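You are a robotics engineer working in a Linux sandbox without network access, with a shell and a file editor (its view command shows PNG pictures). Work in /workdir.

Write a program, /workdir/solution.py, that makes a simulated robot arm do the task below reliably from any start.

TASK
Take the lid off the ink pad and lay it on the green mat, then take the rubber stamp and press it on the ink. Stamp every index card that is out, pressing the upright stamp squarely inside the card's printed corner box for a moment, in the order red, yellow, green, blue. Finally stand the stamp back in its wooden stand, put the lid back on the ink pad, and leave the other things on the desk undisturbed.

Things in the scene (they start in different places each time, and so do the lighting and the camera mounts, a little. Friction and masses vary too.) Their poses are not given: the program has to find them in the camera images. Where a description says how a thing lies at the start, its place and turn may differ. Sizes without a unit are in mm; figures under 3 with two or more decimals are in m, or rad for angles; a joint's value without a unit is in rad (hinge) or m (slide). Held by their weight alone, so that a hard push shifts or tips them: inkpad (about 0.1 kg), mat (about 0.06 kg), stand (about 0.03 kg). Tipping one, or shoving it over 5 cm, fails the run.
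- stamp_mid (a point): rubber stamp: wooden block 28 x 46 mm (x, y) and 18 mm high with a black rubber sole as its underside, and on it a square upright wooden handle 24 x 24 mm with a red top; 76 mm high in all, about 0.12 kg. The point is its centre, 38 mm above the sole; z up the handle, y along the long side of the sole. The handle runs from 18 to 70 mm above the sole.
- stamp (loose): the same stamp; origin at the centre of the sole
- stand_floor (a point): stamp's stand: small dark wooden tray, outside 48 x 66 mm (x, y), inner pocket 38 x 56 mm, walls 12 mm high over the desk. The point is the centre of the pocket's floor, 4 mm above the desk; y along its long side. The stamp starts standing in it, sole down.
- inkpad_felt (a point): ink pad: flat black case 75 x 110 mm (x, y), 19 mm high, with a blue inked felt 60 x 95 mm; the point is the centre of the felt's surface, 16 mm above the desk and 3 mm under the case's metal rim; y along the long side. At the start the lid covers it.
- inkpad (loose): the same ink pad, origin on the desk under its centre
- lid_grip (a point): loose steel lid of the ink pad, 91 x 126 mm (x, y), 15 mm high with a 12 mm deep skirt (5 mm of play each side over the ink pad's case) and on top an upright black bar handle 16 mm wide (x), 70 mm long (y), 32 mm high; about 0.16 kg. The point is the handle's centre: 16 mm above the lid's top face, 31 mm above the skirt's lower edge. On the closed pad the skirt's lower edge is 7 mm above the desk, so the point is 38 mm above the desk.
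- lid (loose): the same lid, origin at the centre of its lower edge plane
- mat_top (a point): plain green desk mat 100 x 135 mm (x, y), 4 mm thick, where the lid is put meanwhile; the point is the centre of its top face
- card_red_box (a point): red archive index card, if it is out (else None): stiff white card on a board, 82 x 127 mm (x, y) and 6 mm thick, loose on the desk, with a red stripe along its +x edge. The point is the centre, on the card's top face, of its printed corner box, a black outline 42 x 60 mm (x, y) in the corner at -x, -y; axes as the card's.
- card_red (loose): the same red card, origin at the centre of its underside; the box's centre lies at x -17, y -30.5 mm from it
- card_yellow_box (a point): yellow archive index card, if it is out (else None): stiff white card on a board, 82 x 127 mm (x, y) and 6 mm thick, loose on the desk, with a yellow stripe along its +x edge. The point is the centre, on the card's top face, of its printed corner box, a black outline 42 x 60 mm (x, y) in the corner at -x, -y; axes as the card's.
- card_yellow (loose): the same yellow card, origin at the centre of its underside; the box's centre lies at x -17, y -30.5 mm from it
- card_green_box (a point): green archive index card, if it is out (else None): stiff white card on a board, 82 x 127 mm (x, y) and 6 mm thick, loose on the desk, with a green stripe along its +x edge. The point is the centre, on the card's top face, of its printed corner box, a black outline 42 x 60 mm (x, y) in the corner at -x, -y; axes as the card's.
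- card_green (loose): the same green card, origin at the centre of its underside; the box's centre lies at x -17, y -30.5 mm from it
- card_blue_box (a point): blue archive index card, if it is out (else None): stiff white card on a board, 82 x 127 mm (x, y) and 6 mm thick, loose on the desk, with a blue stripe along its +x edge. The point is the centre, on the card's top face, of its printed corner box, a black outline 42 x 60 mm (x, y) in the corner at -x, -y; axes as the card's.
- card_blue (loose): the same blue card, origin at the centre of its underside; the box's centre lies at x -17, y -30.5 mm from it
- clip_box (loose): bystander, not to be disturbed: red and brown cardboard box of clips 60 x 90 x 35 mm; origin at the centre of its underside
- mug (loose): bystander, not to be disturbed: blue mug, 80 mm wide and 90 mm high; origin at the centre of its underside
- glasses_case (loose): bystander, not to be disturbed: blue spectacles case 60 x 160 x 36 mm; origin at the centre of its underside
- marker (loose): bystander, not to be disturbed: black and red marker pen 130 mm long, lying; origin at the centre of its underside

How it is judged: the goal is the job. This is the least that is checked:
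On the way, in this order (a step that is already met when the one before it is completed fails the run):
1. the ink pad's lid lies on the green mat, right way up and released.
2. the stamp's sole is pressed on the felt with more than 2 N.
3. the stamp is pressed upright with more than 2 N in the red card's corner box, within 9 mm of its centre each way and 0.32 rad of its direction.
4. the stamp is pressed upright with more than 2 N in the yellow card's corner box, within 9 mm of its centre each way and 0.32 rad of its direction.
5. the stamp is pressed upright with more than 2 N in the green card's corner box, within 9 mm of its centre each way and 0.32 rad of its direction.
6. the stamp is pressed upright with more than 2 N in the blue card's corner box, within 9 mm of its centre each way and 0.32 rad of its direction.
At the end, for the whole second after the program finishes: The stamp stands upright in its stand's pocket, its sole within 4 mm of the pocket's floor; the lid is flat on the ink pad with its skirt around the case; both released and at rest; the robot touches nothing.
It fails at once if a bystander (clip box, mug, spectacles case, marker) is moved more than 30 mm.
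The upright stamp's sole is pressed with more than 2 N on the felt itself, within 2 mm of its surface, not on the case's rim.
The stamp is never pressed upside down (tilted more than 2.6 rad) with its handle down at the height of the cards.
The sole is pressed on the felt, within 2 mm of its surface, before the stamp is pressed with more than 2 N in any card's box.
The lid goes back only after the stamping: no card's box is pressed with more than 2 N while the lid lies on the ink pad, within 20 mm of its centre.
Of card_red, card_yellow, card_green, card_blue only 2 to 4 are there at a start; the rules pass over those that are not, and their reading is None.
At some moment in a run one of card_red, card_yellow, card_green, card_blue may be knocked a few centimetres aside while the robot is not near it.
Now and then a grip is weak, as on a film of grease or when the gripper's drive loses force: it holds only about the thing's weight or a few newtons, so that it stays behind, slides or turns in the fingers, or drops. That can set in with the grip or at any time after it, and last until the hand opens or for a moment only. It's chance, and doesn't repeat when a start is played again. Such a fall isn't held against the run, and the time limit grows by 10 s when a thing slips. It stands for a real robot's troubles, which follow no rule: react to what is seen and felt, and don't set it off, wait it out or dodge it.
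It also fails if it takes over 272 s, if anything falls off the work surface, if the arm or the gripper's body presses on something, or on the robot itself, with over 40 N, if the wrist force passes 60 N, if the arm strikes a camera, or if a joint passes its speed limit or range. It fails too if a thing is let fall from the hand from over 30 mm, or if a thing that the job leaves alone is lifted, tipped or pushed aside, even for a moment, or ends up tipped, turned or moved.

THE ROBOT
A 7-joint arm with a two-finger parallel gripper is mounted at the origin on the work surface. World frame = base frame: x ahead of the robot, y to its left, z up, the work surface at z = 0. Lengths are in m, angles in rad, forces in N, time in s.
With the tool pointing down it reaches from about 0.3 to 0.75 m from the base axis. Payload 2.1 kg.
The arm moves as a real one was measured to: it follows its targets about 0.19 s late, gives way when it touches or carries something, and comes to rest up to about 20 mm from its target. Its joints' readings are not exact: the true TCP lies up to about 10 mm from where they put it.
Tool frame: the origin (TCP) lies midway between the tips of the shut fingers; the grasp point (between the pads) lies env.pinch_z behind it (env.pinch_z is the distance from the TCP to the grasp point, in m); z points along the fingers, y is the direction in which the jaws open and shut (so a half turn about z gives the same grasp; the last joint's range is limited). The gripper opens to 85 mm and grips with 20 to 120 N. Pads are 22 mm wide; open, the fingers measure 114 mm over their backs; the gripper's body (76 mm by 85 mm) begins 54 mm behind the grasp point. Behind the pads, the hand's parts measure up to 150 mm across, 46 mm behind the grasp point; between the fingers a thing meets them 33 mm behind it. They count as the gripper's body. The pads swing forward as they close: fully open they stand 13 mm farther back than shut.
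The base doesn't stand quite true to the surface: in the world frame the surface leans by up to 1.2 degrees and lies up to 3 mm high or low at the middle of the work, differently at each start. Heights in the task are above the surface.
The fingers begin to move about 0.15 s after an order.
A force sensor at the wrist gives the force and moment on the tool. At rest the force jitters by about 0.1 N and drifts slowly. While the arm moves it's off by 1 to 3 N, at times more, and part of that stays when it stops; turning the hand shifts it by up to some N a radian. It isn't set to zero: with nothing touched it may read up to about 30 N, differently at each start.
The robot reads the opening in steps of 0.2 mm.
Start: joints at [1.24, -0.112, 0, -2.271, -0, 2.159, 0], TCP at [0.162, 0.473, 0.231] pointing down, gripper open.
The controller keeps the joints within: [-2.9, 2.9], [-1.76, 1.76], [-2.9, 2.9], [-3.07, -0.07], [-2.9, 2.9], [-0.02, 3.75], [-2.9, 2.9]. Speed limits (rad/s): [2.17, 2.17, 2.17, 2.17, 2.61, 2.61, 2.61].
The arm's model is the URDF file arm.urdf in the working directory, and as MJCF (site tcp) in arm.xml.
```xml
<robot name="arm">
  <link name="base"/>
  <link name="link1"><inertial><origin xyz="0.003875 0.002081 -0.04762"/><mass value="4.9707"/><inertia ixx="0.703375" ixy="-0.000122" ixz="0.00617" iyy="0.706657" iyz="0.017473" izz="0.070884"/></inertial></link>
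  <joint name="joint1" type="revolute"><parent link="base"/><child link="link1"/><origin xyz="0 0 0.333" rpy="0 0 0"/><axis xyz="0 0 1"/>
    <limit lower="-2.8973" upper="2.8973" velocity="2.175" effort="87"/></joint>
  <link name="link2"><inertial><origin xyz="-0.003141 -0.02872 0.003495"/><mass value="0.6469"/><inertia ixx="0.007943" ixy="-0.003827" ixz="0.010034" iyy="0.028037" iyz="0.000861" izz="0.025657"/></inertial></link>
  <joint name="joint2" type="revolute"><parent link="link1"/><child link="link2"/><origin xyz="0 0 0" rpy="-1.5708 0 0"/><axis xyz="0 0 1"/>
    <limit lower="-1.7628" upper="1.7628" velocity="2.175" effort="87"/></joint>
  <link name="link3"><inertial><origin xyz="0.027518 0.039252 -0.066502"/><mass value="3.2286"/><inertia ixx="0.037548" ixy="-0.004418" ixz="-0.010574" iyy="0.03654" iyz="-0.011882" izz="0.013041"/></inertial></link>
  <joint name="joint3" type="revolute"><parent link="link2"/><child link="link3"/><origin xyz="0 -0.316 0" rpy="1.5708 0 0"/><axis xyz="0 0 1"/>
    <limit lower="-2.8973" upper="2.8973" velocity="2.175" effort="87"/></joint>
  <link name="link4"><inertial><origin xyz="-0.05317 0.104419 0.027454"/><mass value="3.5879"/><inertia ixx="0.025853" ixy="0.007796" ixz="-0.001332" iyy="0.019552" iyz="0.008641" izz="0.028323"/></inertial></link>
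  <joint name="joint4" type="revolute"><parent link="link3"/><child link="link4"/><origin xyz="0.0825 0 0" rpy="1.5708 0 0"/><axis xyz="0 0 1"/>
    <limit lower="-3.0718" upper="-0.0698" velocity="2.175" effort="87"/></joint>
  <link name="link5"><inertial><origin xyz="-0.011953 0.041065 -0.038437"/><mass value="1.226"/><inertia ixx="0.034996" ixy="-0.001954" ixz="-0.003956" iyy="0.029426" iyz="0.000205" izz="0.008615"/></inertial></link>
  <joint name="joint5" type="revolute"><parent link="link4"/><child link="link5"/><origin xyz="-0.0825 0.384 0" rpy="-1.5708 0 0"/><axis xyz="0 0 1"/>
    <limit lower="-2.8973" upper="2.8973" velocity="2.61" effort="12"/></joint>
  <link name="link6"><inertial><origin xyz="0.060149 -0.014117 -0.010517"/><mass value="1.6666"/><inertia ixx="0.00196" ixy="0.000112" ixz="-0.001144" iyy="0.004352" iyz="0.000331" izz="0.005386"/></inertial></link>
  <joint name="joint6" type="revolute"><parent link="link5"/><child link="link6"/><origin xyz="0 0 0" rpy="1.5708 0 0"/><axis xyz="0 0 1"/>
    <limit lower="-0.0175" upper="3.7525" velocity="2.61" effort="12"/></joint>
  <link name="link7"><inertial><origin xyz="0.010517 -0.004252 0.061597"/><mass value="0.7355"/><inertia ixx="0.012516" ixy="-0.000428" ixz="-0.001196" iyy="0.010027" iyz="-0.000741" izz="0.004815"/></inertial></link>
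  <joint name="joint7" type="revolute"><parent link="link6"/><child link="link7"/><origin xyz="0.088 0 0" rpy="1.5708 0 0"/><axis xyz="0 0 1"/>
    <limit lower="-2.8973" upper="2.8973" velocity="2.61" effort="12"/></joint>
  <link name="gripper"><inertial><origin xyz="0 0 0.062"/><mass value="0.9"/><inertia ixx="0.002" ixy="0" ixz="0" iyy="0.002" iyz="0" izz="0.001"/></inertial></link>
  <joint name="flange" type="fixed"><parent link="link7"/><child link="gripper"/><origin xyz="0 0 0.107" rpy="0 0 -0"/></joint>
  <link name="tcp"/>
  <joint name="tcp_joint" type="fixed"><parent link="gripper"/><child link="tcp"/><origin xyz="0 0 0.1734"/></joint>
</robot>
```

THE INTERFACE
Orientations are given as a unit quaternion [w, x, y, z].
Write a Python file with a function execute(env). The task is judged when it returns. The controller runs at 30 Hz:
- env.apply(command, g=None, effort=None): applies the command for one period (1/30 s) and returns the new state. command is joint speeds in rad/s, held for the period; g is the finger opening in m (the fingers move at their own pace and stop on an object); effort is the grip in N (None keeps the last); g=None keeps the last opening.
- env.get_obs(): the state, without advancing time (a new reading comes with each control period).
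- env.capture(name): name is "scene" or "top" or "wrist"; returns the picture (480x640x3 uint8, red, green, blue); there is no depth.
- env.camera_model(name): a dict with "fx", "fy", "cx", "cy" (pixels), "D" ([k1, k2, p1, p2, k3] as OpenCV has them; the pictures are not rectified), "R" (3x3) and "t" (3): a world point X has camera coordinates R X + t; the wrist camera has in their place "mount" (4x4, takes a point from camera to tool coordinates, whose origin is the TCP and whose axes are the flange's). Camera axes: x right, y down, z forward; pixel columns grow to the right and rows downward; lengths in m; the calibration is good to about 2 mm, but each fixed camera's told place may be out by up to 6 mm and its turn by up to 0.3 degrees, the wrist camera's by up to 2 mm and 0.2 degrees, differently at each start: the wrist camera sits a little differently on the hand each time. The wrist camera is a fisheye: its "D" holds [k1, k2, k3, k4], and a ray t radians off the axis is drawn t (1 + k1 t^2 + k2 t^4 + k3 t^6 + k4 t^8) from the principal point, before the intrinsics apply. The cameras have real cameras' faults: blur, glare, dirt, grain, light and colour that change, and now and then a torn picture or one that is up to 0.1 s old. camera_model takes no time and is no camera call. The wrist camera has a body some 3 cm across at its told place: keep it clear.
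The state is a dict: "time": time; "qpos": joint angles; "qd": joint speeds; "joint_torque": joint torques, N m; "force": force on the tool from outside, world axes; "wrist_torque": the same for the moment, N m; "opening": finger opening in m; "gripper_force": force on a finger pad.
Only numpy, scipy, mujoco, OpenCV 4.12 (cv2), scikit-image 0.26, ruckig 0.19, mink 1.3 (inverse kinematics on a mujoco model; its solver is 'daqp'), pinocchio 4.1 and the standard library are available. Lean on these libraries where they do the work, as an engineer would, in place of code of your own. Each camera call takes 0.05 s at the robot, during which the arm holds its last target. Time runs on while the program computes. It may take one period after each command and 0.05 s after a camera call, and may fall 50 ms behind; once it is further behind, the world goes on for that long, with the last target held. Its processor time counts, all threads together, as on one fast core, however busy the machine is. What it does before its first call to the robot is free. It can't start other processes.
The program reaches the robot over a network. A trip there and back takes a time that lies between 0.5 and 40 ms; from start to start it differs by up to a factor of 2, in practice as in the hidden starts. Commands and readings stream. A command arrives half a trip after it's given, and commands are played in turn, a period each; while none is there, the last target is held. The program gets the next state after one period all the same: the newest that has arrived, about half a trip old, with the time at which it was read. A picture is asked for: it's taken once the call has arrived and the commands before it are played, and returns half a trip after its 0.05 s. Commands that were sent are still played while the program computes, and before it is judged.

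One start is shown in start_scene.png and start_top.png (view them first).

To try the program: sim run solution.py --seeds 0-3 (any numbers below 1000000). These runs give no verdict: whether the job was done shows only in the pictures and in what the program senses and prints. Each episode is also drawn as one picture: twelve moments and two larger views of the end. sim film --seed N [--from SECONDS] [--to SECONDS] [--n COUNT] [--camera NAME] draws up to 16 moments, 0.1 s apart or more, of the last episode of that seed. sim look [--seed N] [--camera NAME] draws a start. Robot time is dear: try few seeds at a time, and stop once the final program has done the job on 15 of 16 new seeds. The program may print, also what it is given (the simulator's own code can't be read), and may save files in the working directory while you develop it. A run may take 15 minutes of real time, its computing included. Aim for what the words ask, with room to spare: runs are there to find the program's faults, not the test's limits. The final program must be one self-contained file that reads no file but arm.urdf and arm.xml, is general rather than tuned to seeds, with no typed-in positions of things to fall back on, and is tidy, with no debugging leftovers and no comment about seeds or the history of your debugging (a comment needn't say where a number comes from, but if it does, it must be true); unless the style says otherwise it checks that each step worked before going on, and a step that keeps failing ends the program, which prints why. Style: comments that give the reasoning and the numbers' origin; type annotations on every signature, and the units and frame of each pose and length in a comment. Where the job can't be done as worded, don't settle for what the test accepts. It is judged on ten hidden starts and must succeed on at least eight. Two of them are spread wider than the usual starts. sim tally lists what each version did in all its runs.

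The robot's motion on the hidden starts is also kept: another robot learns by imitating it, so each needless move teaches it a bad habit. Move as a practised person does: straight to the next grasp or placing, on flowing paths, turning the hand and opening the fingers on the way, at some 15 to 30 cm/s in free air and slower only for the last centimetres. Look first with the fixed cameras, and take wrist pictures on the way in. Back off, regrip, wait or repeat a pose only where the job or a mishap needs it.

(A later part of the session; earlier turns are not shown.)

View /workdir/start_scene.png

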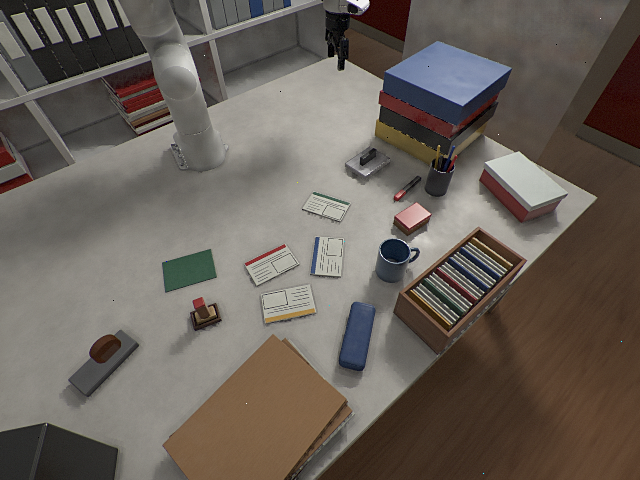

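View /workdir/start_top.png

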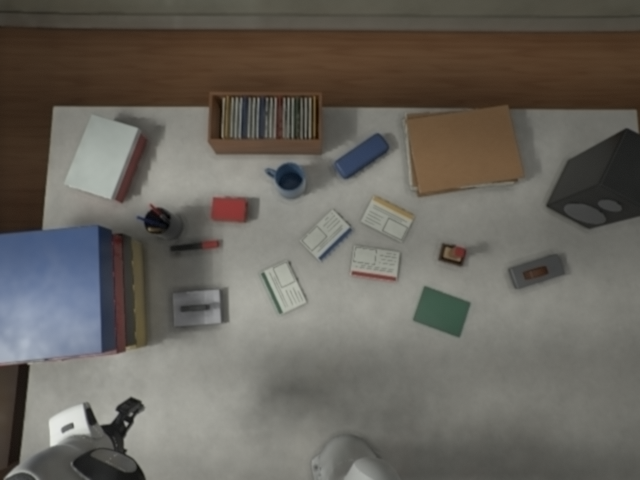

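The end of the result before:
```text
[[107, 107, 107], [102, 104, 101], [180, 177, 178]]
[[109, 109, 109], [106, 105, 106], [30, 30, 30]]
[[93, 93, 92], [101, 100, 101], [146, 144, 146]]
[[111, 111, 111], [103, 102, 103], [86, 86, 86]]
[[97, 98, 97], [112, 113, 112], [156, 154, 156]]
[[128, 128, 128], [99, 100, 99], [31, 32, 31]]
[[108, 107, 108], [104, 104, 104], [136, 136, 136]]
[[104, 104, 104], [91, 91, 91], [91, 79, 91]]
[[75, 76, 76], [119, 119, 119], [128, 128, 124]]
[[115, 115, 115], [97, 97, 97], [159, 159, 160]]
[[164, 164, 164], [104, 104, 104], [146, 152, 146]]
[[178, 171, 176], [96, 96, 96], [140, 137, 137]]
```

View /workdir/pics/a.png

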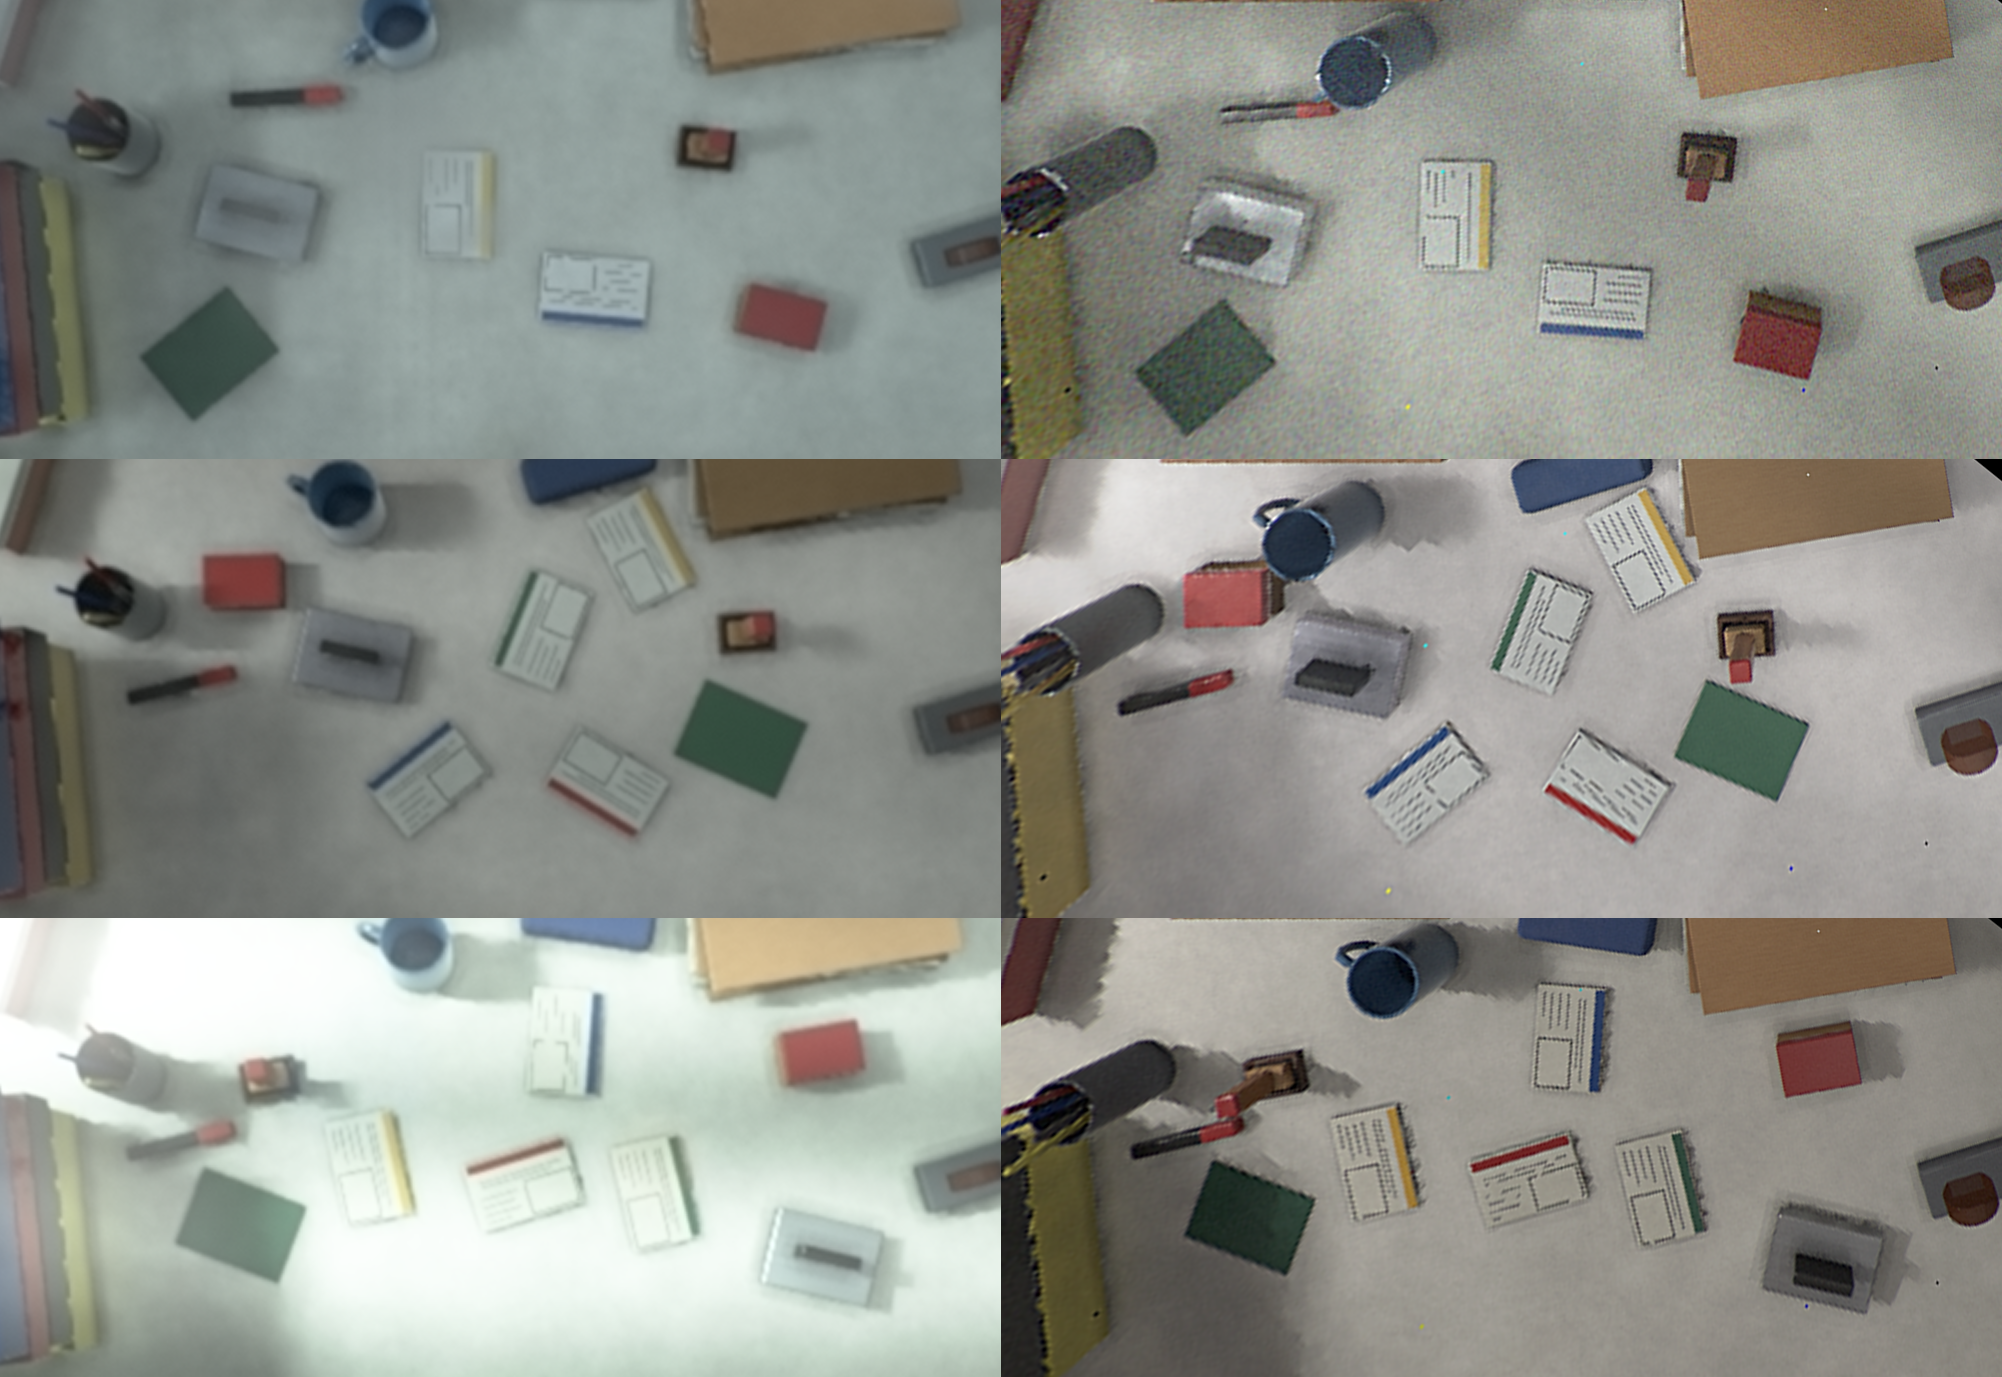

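```bash
cd /workdir; cat > p1.py <<'E'
import numpy as np, cv2, pickle, mujoco
from scipy.spatial.transform import Rotation as Ro
m=mujoco.MjModel.from_xml_path('arm.xml'); d=mujoco.MjData(m)
def fk(q):
    d.qpos[:]=q; mujoco.mj_kinematics(m,d); mujoco.mj_comPos(m,d)
    return d.site_xpos[0].copy(), d.site_xmat[0].reshape(3,3).copy()
def RR(yaw): return Ro.from_euler('z',yaw).as_matrix()@np.diag([1,-1,-1])
def ik(p,R,q):
    q=q.copy()
    for _ in range(3):
        a,b=fk(q); J=np.zeros((6,7)); mujoco.mj_jacSite(m,d,J[:3],J[3:],0)
        e=np.r_[p-a,Ro.from_matrix(R@b.T).as_rotvec()]
        k=[0,1,3,4,5,6]; q[k]+=np.linalg.solve(J[:,k],e)
    return q
def execute(env):
    o=env.get_obs(); S=dict(q=o['qpos'].copy(),x=np.r_[fk(o['qpos'])[0],1.24],off=np.zeros(7)); L=[];P=[]
    def tick(x,g=None,ki=0,eff=None):
        o=env.get_obs()
        qr=ik(x[:3],RR(x[3]),S['q']-S['off']); S['off']=S['off']+ki/30*(qr-o['qpos'])
        q=qr+S['off']; o=env.apply((q-S['q'])*30,g,eff); S['q']=q; S['x']=x
        L.append(dict(o,cmd=q,ref=qr,x=x)); return o
    def mv(x,T,g=None):
        x0=S['x'].copy(); x=np.array(x,float); n=int(T*30)
        for i in range(1,n+1):
            s=i/n; tick(x0+(x-x0)*(10*s**3-15*s**4+6*s**5),g)
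    def wait(T,ki=0,g=None,eff=None):
        for i in range(int(T*30)): tick(S['x'],g,ki,eff)
    def pic(n='wrist'):
        a=env.get_obs(); im=env.capture(n); P.append((n,a,im,env.get_obs()))
    def go(x,T,g=None):
        mv(x,T,g); wait(.6); wait(1,3); pic()
    h=np.pi/2
    go([.565,.225,.16,h-.2],2.5,.05)
    go([.565,.225,.10,h-.2],1)
    go([.565,.225,.065,h-.2],1)
    mv([.565,.225,.15,h-.2],1)
    go([.40,-.06,.10,h-.6],2)
    go([.40,-.06,.06,h-.6],1)
    mv([.45,-.1,.14,h-.6],1)
    go([.591,-.245,.15,0],1.5)
    go([.591,-.245,.10,0],1)
    go([.591,-.245,.10,-h],1.5)
    go([.464,-.239,.10,-h],1.5)
    wait(1,g=0.0)
    pic()
    mv([.464,-.239,.03,-h],1); wait(.5)
    f0=env.get_obs()['force'][2]
    for i in range(150):
        o=tick(S['x']-[0,0,.015/30,0])
        if o['force'][2]-f0>12: break
    wait(.7); pic(); mv(S['x']+[0,0,.08,0],1); wait(1,g=.085)
    pickle.dump((L,P,{n:env.camera_model(n) for n in('top','scene','wrist')}),open('p1.pkl','wb'))
E
sim run p1.py --seeds 4; python - <<'E'
from p1 import *
L,P,C=pickle.load(open('p1.pkl','rb'))
cv2.imwrite('pics/a.png',np.vstack([np.hstack([P[r*3+c][2] for c in range(3)]) for r in range(3)])[...,::-1])
for l in L[:260:5]+L[-260::4]:
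    p,R=fk(l['qpos']); pc,Rc=fk(l['cmd'])
    print('%.3f'%l['time'],(l['x'][:3]*1e3).round(1),((p-l['x'][:3])*1e3).round(1),((l['qpos']-l['cmd'])*1e3).round(0),l['force'].round(1),round(l['opening'],4),round(l['gripper_force'],1))
print([(p[1]['time'],p[3]['time']) for p in P])
E
```

View /workdir/pics/a.png

```text
seed 4: ran (39.68 s)
  peaks (forces smoothed over 0.04 s; joint_speed as a share of its limit): {'wrist_N': 13.13, 'joint_speed': 0.72}
seed 4 drawn, picture: /workdir/pics/film_13_4.png
1 run
0.033 [161.6 470.5 226.8] [-0.  0.  0.] [  0.   7.   0.  10.   0. -13.   0.] [-7.8 -0.7 -2.3] 0.0853 0.0
0.200 [163.4 469.4 226.5] [-1.9  1.   0.2] [  4.   8.  -0.  12.   0. -14.   5.] [-7.8 -0.8 -2.3] 0.0799 0.0
0.367 [171.7 464.4 225.1] [-9.8  5.3  0.9] [ 22.  12.  -0.  19.   0. -18.  27.] [-8.4 -0.4 -2.4] 0.0566 0.0
0.533 [189.3 453.7 222.2] [-21.3  12.1   2.1] [ 49.  19.  -0.  30.   0. -27.  65.] [-8.3 -0.2 -3. ] 0.0501 0.0
0.700 [217.1 436.7 217.6] [-32.   20.2   3.1] [ 77.  24.  -0.  40.   0. -34.  99.] [-9.1 -0.5 -2.1] 0.0501 0.0
0.867 [254.4 414.1 211.4] [-40.6  27.2   4. ] [102.  21.  -2.  39.   0. -38. 129.] [-7.   1.5 -2.6] 0.0501 0.0
1.033 [299.  386.9 204. ] [-47.5  31.5   5.9] [121.   2.  -5.  23.   0. -39. 151.] [-7.5  0.4 -2.3] 0.0501 0.0
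1.200 [348.2 357.  195.9] [-53.   31.8   9.7] [130. -35.  -7.  -9.   0. -38. 161.] [-8.5 -0.7 -3.2] 0.0501 0.0
1.367 [398.4 326.4 187.6] [-57.   29.   11.2] [127. -74.  -8. -55.   0. -27. 159.] [-5.7 -0.2 -4. ] 0.0501 0.0
1.533 [446.1 297.3 179.7] [-58.7  24.2  10.4] [ 113. -103.   -8.  -97.    0.  -11.  145.] [-7.9 -2.3 -3.8] 0.0501 0.0
1.700 [488.1 271.8 172.7] [-55.2  19.9  10. ] [  93. -113.   -9. -118.    0.    2.  123.] [-7.8 -1.3 -2.8] 0.0501 0.0
1.867 [521.8 251.3 167.2] [-47.4  14.7   8.7] [  71. -107.   -9. -120.    0.   11.   97.] [-6.1 -0.3 -2.8] 0.0501 0.0
2.033 [545.6 236.8 163.2] [-36.    9.1   6.1] [  49.  -88.   -9. -107.   -0.   20.   71.] [-7.3 -1.4 -1.6] 0.0501 0.0
2.200 [559.2 228.5 161. ] [-23.1   3.8   2.6] [ 30. -61.  -9. -82.   0.  27.  47.] [-7.1 -0.9 -1.9] 0.0501 0.0
2.367 [564.4 225.3 160.1] [-11.4  -0.1  -0.4] [ 16. -35.  -9. -55.   0.  29.  29.] [-6.7 -1.3 -2.7] 0.0501 0.0
2.533 [565. 225. 160.] [-4.  -1.6 -2.2] [  9. -17.  -9. -34.  -0.  30.  19.] [-7.7 -0.5 -2.5] 0.0501 0.0
2.700 [565. 225. 160.] [-2.  -1.  -2.4] [  9. -11.  -9. -27.   0.  28.  17.] [-7.7 -0.6 -2.4] 0.0501 0.0
2.867 [565. 225. 160.] [-1.7 -0.9 -1.9] [  9. -11.  -9. -25.   0.  27.  16.] [-7.7 -0.5 -2.4] 0.0501 0.0
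3.033 [565. 225. 160.] [-1.7 -0.9 -1.8] [  9. -11.  -9. -25.   0.  27.  16.] [-7.9 -0.5 -2.3] 0.0501 0.0
3.200 [565. 225. 160.] [-1.7 -0.9 -1.8] [ 11. -14. -11. -32.   0.  35.  21.] [-7.6 -0.7 -2.3] 0.0501 0.0
3.367 [565. 225. 160.] [-1.9 -1.  -1.2] [ 15. -19. -15. -40.   0.  40.  24.] [-7.1 -0.4 -2. ] 0.0501 0.0
3.533 [565. 225. 160.] [-1.3 -0.7  0. ] [ 20. -20. -20. -39.   0.  36.  22.] [-7.4 -0.4 -2.1] 0.0501 0.0
3.700 [565. 225. 160.] [-0.4 -0.   0.6] [ 22. -18. -21. -34.   0.  31.  20.] [-7.5 -0.5 -2.3] 0.0501 0.0
3.867 [565. 225. 160.] [0.4 0.3 0.3] [ 20. -15. -20. -28.   0.  28.  17.] [-7.6 -0.5 -2.3] 0.0501 0.0
4.033 [565. 225. 160.] [ 0.8  0.2 -0.2] [ 18. -12. -18. -25.   0.  26.  16.] [-7.6 -0.6 -2.6] 0.0501 0.0
4.250 [565.  225.  159.5] [0.8 0.1 0.1] [ 17. -11. -17. -23.   0.  24.  16.] [-7.5 -0.6 -2.2] 0.0501 0.0
4.417 [565.  225.  152.7] [0.7 0.1 6.7] [ 17. -20. -17. -18.   0.  10.  16.] [-7.7 -0.6 -1.9] 0.0501 0.0
4.583 [565.  225.  137.4] [-0.4 -0.3 17.9] [ 17. -36. -17.  -7.   0. -23.  16.] [-7.5  0.2 -2.4] 0.0501 0.0
4.750 [565. 225. 119.] [-1.4 -0.7 24.4] [ 17. -43. -17.   4.   0. -53.  16.] [-6.7 -1.5 -1.1] 0.0501 0.0
4.917 [565.  225.  105.2] [ 0.  -0.2 20. ] [ 17. -32. -17.   9.   0. -50.  16.] [-7.3  0.2 -1.9] 0.0501 0.0
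5.083 [565.  225.  100.2] [ 0.6 -0.   7.9] [ 17. -10. -17.   8.   0. -31.  16.] [-7.2  1.1 -2.8] 0.0501 0.0
5.250 [565. 225. 100.] [1.  0.1 0.1] [ 17.   4. -17.   8.   0. -18.  16.] [-7.1 -0.8 -2.9] 0.0501 0.0
5.417 [565. 225. 100.] [ 1.3  0.2 -0.4] [ 17.   5. -17.   8.   0. -16.  16.] [-7.5 -0.5 -2. ] 0.0501 0.0
5.583 [565. 225. 100.] [ 1.4  0.3 -0.3] [ 17.   5. -17.   8.   0. -15.  16.] [-7.3 -0.5 -1.7] 0.0501 0.0
5.750 [565. 225. 100.] [ 1.4  0.3 -0.3] [ 17.   5. -17.   8.   0. -15.  16.] [-7.5 -0.6 -2.2] 0.0501 0.0
5.917 [565. 225. 100.] [ 2.   0.5 -0.1] [ 16.  15. -16.  27.   0. -35.  15.] [-7.8 -0.9 -2.4] 0.0501 0.0
6.083 [565. 225. 100.] [ 3.9  1.3 -0.5] [ 15.  25. -16.  41.   0. -39.  14.] [-7.5 -0.6 -2.2] 0.0501 0.0
6.250 [565. 225. 100.] [ 4.2  1.5 -2.8] [ 14.  34. -15.  47.   0. -32.  13.] [-7.7 -0.7 -2.1] 0.0501 0.0
6.417 [565. 225. 100.] [ 3.1  1.  -4.4] [ 13.  41. -14.  46.   0. -23.  12.] [-7.3 -1.2 -2.4] 0.0501 0.0
6.583 [565. 225. 100.] [ 1.3  0.3 -3. ] [ 13.  40. -14.  42.   0. -18.  11.] [-7.8 -0.5 -2.4] 0.0501 0.0
6.750 [565. 225. 100.] [ 0.1 -0.2 -0.3] [ 12.  33. -13.  35.   0. -16.  10.] [-7.6 -0.7 -2.3] 0.0501 0.0
6.975 [565.  225.   98.8] [-0.7 -0.5  2.8] [ 12.  24. -13.  31.   0. -19.  10.] [-7.1 -1.  -2.3] 0.0501 0.0
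7.142 [565.  225.   92.7] [-1.5 -0.8  8.2] [ 12.  14. -13.  31.   0. -31.  10.] [-7.  -0.8 -2.4] 0.0501 0.0
7.308 [565.  225.   82.5] [-3.  -1.4 15.7] [ 12.  -4. -13.  25.   0. -42.  10.] [-6.4 -0.6 -1.7] 0.0501 0.0
7.475 [565.  225.   72.3] [-5.  -2.2 19.9] [ 12. -19. -13.  15.   0. -45.  10.] [-7.7 -0.4 -1.6] 0.0501 0.0
7.642 [565.  225.   66.2] [-6.1 -2.6 16.5] [ 12. -16. -13.   9.   0. -36.  10.] [-7.8  0.3 -1.8] 0.0501 0.0
7.808 [565. 225.  65.] [-6.2 -2.7  9.8] [ 12.  -3. -13.   8.   0. -24.  10.] [-6.8 -0.9 -3. ] 0.0501 0.0
7.975 [565. 225.  65.] [-6.2 -2.7  7. ] [ 12.   2. -13.   8.   0. -19.  10.] [-7.5 -0.2 -2.7] 0.0501 0.0
8.142 [565. 225.  65.] [-6.  -2.6  7. ] [ 12.   2. -13.   8.   0. -18.  10.] [-7.3 -0.4 -2.2] 0.0501 0.0
8.308 [565. 225.  65.] [-6.  -2.6  7. ] [ 12.   2. -13.   8.   0. -18.  10.] [-7.3 -0.4 -2.3] 0.0501 0.0
8.475 [565. 225.  65.] [-6.  -2.6  7. ] [ 11.  -4. -13.   2.   0. -17.  10.] [-7.3 -0.3 -2.4] 0.0501 0.0
8.642 [565. 225.  65.] [-6.  -2.6  6.8] [ 11. -19. -12. -13.   0. -15.   9.] [-7.2 -0.7 -2.3] 0.0501 0.0
29.583 [ 464. -239.  100.] [-0.6 -0.5  0. ] [ 12.  23.  -7.  21.   0. -16.  20.] [-7.2  0.  -2.6] 0.0501 0.0
29.717 [ 464. -239.  100.] [-0.6 -0.6  0. ] [ 12.  22.  -8.  20.   0. -15.  18.] [-7.1  0.  -2.7] 0.0501 0.0
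29.900 [ 464. -239.  100.] [-0.6 -0.6  0. ] [ 12.  22.  -8.  20.   0. -15.  16.] [-7.2  0.1 -2.5] 0.0501 0.0
30.033 [ 464. -239.  100.] [-0.6 -0.6  0. ] [ 12.  22.  -8.  20.   0. -15.  16.] [-7.   0.1 -2.7] 0.0487 0.0
30.167 [ 464. -239.  100.] [-0.6 -0.6  0. ] [ 12.  22.  -8.  20.   0. -15.  16.] [-7.1  0.2 -2.7] 0.0292 0.0
30.300 [ 464. -239.  100.] [-0.6 -0.6  0. ] [ 12.  22.  -8.  20.   0. -15.  16.] [-7.   0.2 -2.7] 0.0092 0.0
30.433 [ 464. -239.  100.] [-0.6 -0.6  0. ] [ 12.  22.  -8.  20.   0. -15.  16.] [-6.9  0.2 -2.8] 0.0 0.0
30.567 [ 464. -239.  100.] [-0.6 -0.6  0. ] [ 12.  22.  -8.  20.   0. -15.  16.] [-6.9  0.3 -2.6] 0.0 0.0
30.700 [ 464. -239.  100.] [-0.6 -0.6  0. ] [ 12.  22.  -8.  20.   0. -15.  16.] [-7.1  0.4 -2.7] 0.0 0.0
30.833 [ 464. -239.  100.] [-0.6 -0.6  0. ] [ 12.  22.  -8.  20.   0. -15.  16.] [-7.   0.4 -2.6] 0.0 0.0
31.025 [ 464.  -239.    99.4] [-0.6 -0.6  0.6] [ 12.  20.  -8.  20.   0. -16.  16.] [-7.   0.4 -2.7] 0.0 0.0
31.158 [ 464.  -239.    93.9] [-0.6 -0.6  6.1] [ 12.   9.  -8.  22.   0. -29.  16.] [-6.8  0.3 -2.7] 0.0 0.0
31.292 [ 464.  -239.    81.7] [-0.7 -0.6 17.7] [ 12. -17.  -8.  23.   0. -54.  16.] [-7.  -0.  -1.7] 0.0 0.0
31.425 [ 464. -239.   65.] [-1.6 -0.1 29.4] [ 12. -47.  -8.  16.   0. -74.  16.] [-6.6  0.5 -2.1] 0.0 0.0
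31.558 [ 464.  -239.    48.3] [-2.7  0.5 33.6] [ 12. -63.  -8.   7.   0. -78.  16.] [-7.6  0.4 -1.8] 0.0 0.0
31.692 [ 464.  -239.    36.1] [-3.6  0.9 28.7] [ 12. -55.  -8.   1.   0. -66.  16.] [-7.5  0.7 -1.2] 0.0 0.0
31.825 [ 464.  -239.    30.6] [-4.1  1.2 18. ] [ 12. -31.  -8.  -0.   0. -43.  16.] [-6.8  0.3 -2.1] 0.0 0.0
31.958 [ 464. -239.   30.] [-4.9  1.6  7.9] [ 12.  -8.  -8.  -0.   0. -22.  16.] [-6.3 -0.1 -3.6] 0.0 0.0
32.092 [ 464. -239.   30.] [-5.2  1.7  4.5] [ 12.   0.  -8.  -0.   0. -15.  16.] [-7.2  0.1 -2.5] 0.0 0.0
32.225 [ 464. -239.   30.] [-4.9  1.5  4.5] [ 12.   0.  -8.  -0.   0. -13.  16.] [-7.2 -0.1 -2.3] 0.0 0.0
32.358 [ 464. -239.   30.] [-4.8  1.5  4.6] [ 12.   0.  -8.  -0.   0. -13.  16.] [-7.   0.2 -2.5] 0.0 0.0
32.492 [ 464. -239.   29.] [-4.7  1.4  5.6] [ 12.  -2.  -8.  -1.   0. -15.  16.] [-7.2  0.  -2.6] 0.0 0.0
32.625 [ 464. -239.   27.] [-4.7  1.4  7.6] [ 12.  -7.  -8.  -1.   0. -19.  16.] [-7.2  0.2 -2.3] 0.0 0.0
32.758 [ 464. -239.   25.] [-4.5  1.3  9.6] [ 12. -12.  -8.  -1.   0. -23.  16.] [-6.9  0.4 -2.1] 0.0 0.0
32.892 [ 464. -239.   23.] [-4.3  1.2 10.7] [ 12. -14.  -8.  -2.   0. -24.  16.] [-7.3  0.2 -2.2] 0.0 0.0
33.025 [ 464. -239.   21.] [-4.4  1.3 10.8] [ 12. -15.  -8.  -2.   0. -24.  16.] [-7.   0.1 -2.4] 0.0 0.0
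33.158 [ 464. -239.   19.] [-4.6  1.4 10.6] [ 12. -15.  -8.  -3.   0. -24.  16.] [-6.3  0.5 -2.5] 0.0 0.0
33.292 [ 464. -239.   17.] [-4.7  1.4 10.5] [ 12. -15.  -8.  -4.   0. -23.  16.] [-6.5 -0.2 -1.8] 0.0 0.0
33.425 [ 464. -239.   15.] [-4.8  1.5 10.5] [ 12. -15.  -8.  -4.   0. -23.  16.] [-6.4  0.2 -2.6] 0.0 0.0
33.558 [ 464. -239.   13.] [-4.9  1.5 10.5] [ 12. -15.  -8.  -5.   0. -23.  16.] [-7.   0.5 -2.2] 0.0 0.0
33.692 [ 464. -239.   11.] [-5.1  1.6 10.6] [ 12. -16.  -8.  -5.   0. -23.  16.] [-6.5 -0.1 -1.8] 0.0 0.0
33.825 [ 464. -239.    9.] [-5.2  1.6 10.7] [ 12. -16.  -8.  -6.   0. -22.  16.] [-6.5  0.5 -2.2] 0.0 0.0
33.958 [ 464. -239.    7.] [-5.3  1.7 10.7] [ 12. -17.  -8.  -7.   0. -22.  16.] [-6.9 -0.  -2.1] 0.0 0.0
34.092 [ 464. -239.    5.] [-5.5  1.8 10.8] [ 12. -17.  -8.  -8.   0. -22.  16.] [-6.7  0.4 -2.8] 0.0 0.0
34.225 [ 464. -239.    3.] [-5.6  1.9 10.8] [ 12. -18.  -8.  -8.   0. -21.  16.] [-6.8 -0.  -2.2] 0.0 0.0
34.358 [ 464. -239.    1.] [-5.8  1.9 10.8] [ 12. -18.  -8.  -9.   0. -21.  16.] [-6.7  0.1 -2.5] 0.0 0.0
34.492 [ 464. -239.   -1.] [-6.   2.  10.9] [ 12. -19.  -8. -10.   0. -21.  16.] [-7.8  0.3  1.6] 0.0 2.5
34.625 [ 464. -239.   -3.] [-5.3  1.7 12.9] [ 12. -23.  -8. -10.   0. -23.  16.] [-7.2  0.4  0.1] 0.0 1.1
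34.758 [ 464. -239.   -5.] [-5.1  1.6 14.9] [ 12. -28.  -8. -11.   0. -26.  16.] [-7.6  0.6  1.1] 0.0 1.8
34.892 [ 464. -239.   -7.] [-4.8  1.4 16.9] [ 12. -32.  -8. -12.   0. -29.  16.] [-7.6  0.7  2.7] 0.0 2.5
35.025 [ 464. -239.   -9.] [-4.4  1.2 18.8] [ 12. -37.  -8. -13.   0. -31.  16.] [-7.9  0.9  4. ] 0.0 3.2
35.158 [ 464. -239.  -11.] [-4.1  1.  20.8] [ 12. -42.  -8. -14.   0. -33.  16.] [-8.3  1.3  5.4] 0.0 3.8
35.292 [ 464. -239.  -13.] [-3.7  0.9 22.8] [ 12. -47.  -8. -15.   0. -35.  16.] [-8.5  1.1  6.6] 0.0 4.5
35.425 [ 464. -239.  -15.] [-3.3  0.7 24.7] [ 12. -51.  -8. -16.   0. -37.  16.] [-8.8  1.3  7.9] 0.0 5.1
35.558 [ 464. -239.  -17.] [-3.   0.5 26.7] [ 12. -56.  -8. -17.   0. -39.  16.] [-9.1  1.4  9.1] 0.0 5.8
35.692 [ 464. -239.  -18.] [-2.6  0.3 27.7] [ 12. -58.  -8. -18.   0. -40.  16.] [-9.2  1.6 10.3] 0.0 6.4
35.825 [ 464. -239.  -18.] [-2.4  0.2 27.7] [ 12. -58.  -8. -18.   0. -38.  16.] [-9.3  1.8 10.5] 0.0 6.4
35.958 [ 464. -239.  -18.] [-2.3  0.1 27.7] [ 12. -58.  -8. -18.   0. -38.  16.] [-9.3  1.7 10.4] 0.0 6.4
36.092 [ 464. -239.  -18.] [-2.3  0.1 27.7] [ 12. -58.  -8. -18.   0. -38.  16.] [-9.4  2.  10.5] 0.0 6.4
36.225 [ 464. -239.  -18.] [-2.3  0.1 27.7] [ 12. -58.  -8. -18.   0. -38.  16.] [-9.4  1.8 10.7] 0.0 6.4
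36.408 [ 464. -239.  -18.] [-2.3  0.1 27.7] [ 12. -58.  -8. -18.   0. -38.  16.] [-9.3  1.7 10.3] 0.0 6.4
36.542 [ 464.  -239.   -15.2] [-2.3  0.1 24.8] [ 12. -51.  -8. -16.   0. -32.  16.] [-9.3  1.7 10.5] 0.0 6.4
36.675 [ 464. -239.   -5.] [-2.2  0.1 14.7] [ 12. -25.  -8. -11.   0. -11.  16.] [-8.7  1.3  7.6] 0.0 4.9
36.808 [ 464.  -239.    12.1] [-1.9 -0.1 -2.2] [12. 19. -8. -3.  0. 25. 16.] [-7.8  0.8  1.3] 0.0 1.8
36.942 [ 464.  -239.    31.9] [ -0.9  -0.6 -20.9] [12. 66. -8.  3.  0. 68. 16.] [-7.   0.4 -3.2] 0.0 0.0
37.075 [ 464. -239.   49.] [  0.6  -1.3 -29.7] [12. 89. -8.  9.  0. 84. 16.] [-5.5  1.  -4.8] 0.0 0.0
37.208 [ 464.  -239.    59.2] [  2.6  -2.4 -23.1] [12. 75. -8. 12.  0. 68. 16.] [-6.4  0.8 -3. ] 0.0 0.0
37.342 [ 464. -239.   62.] [ 3.9 -3.  -9. ] [12. 43. -8. 12.  0. 40. 16.] [-6.8  0.2 -2. ] 0.0 0.0
37.475 [ 464. -239.   62.] [ 4.5 -3.3  0.5] [12. 22. -8. 12.  0. 21. 16.] [-6.5  0.2 -1.6] 0.0 0.0
37.608 [ 464. -239.   62.] [ 4.3 -3.2  2.2] [12. 18. -8. 12.  0. 17. 16.] [-6.9  0.2 -2.8] 0.0108 0.0
37.742 [ 464. -239.   62.] [ 3.9 -3.   2. ] [12. 18. -8. 12.  0. 15. 16.] [-6.6  0.4 -2.4] 0.0307 0.0
37.875 [ 464. -239.   62.] [ 3.8 -2.9  1.9] [12. 18. -8. 12.  0. 15. 16.] [-6.8  0.2 -2.7] 0.0507 0.0
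38.008 [ 464. -239.   62.] [ 3.8 -2.9  1.9] [12. 18. -8. 12.  0. 15. 16.] [-6.8  0.3 -2.7] 0.07 0.0
38.142 [ 464. -239.   62.] [ 3.8 -2.9  1.9] [12. 18. -8. 12.  0. 15. 16.] [-6.7  0.1 -2.4] 0.0849 0.0
38.275 [ 464. -239.   62.] [ 3.8 -2.9  1.9] [12. 18. -8. 12.  0. 15. 16.] [-6.8  0.2 -2.7] 0.085 0.0
[(4.1, 4.15), (6.75, 6.8083), (9.4083, 9.4583), (14.0583, 14.1083), (16.7083, 16.7583), (20.8583, 20.9167), (23.5167, 23.5667), (26.6667, 26.7167), (29.8167, 29.8667), (30.8667, 30.925), (36.325, 36.375)]
```

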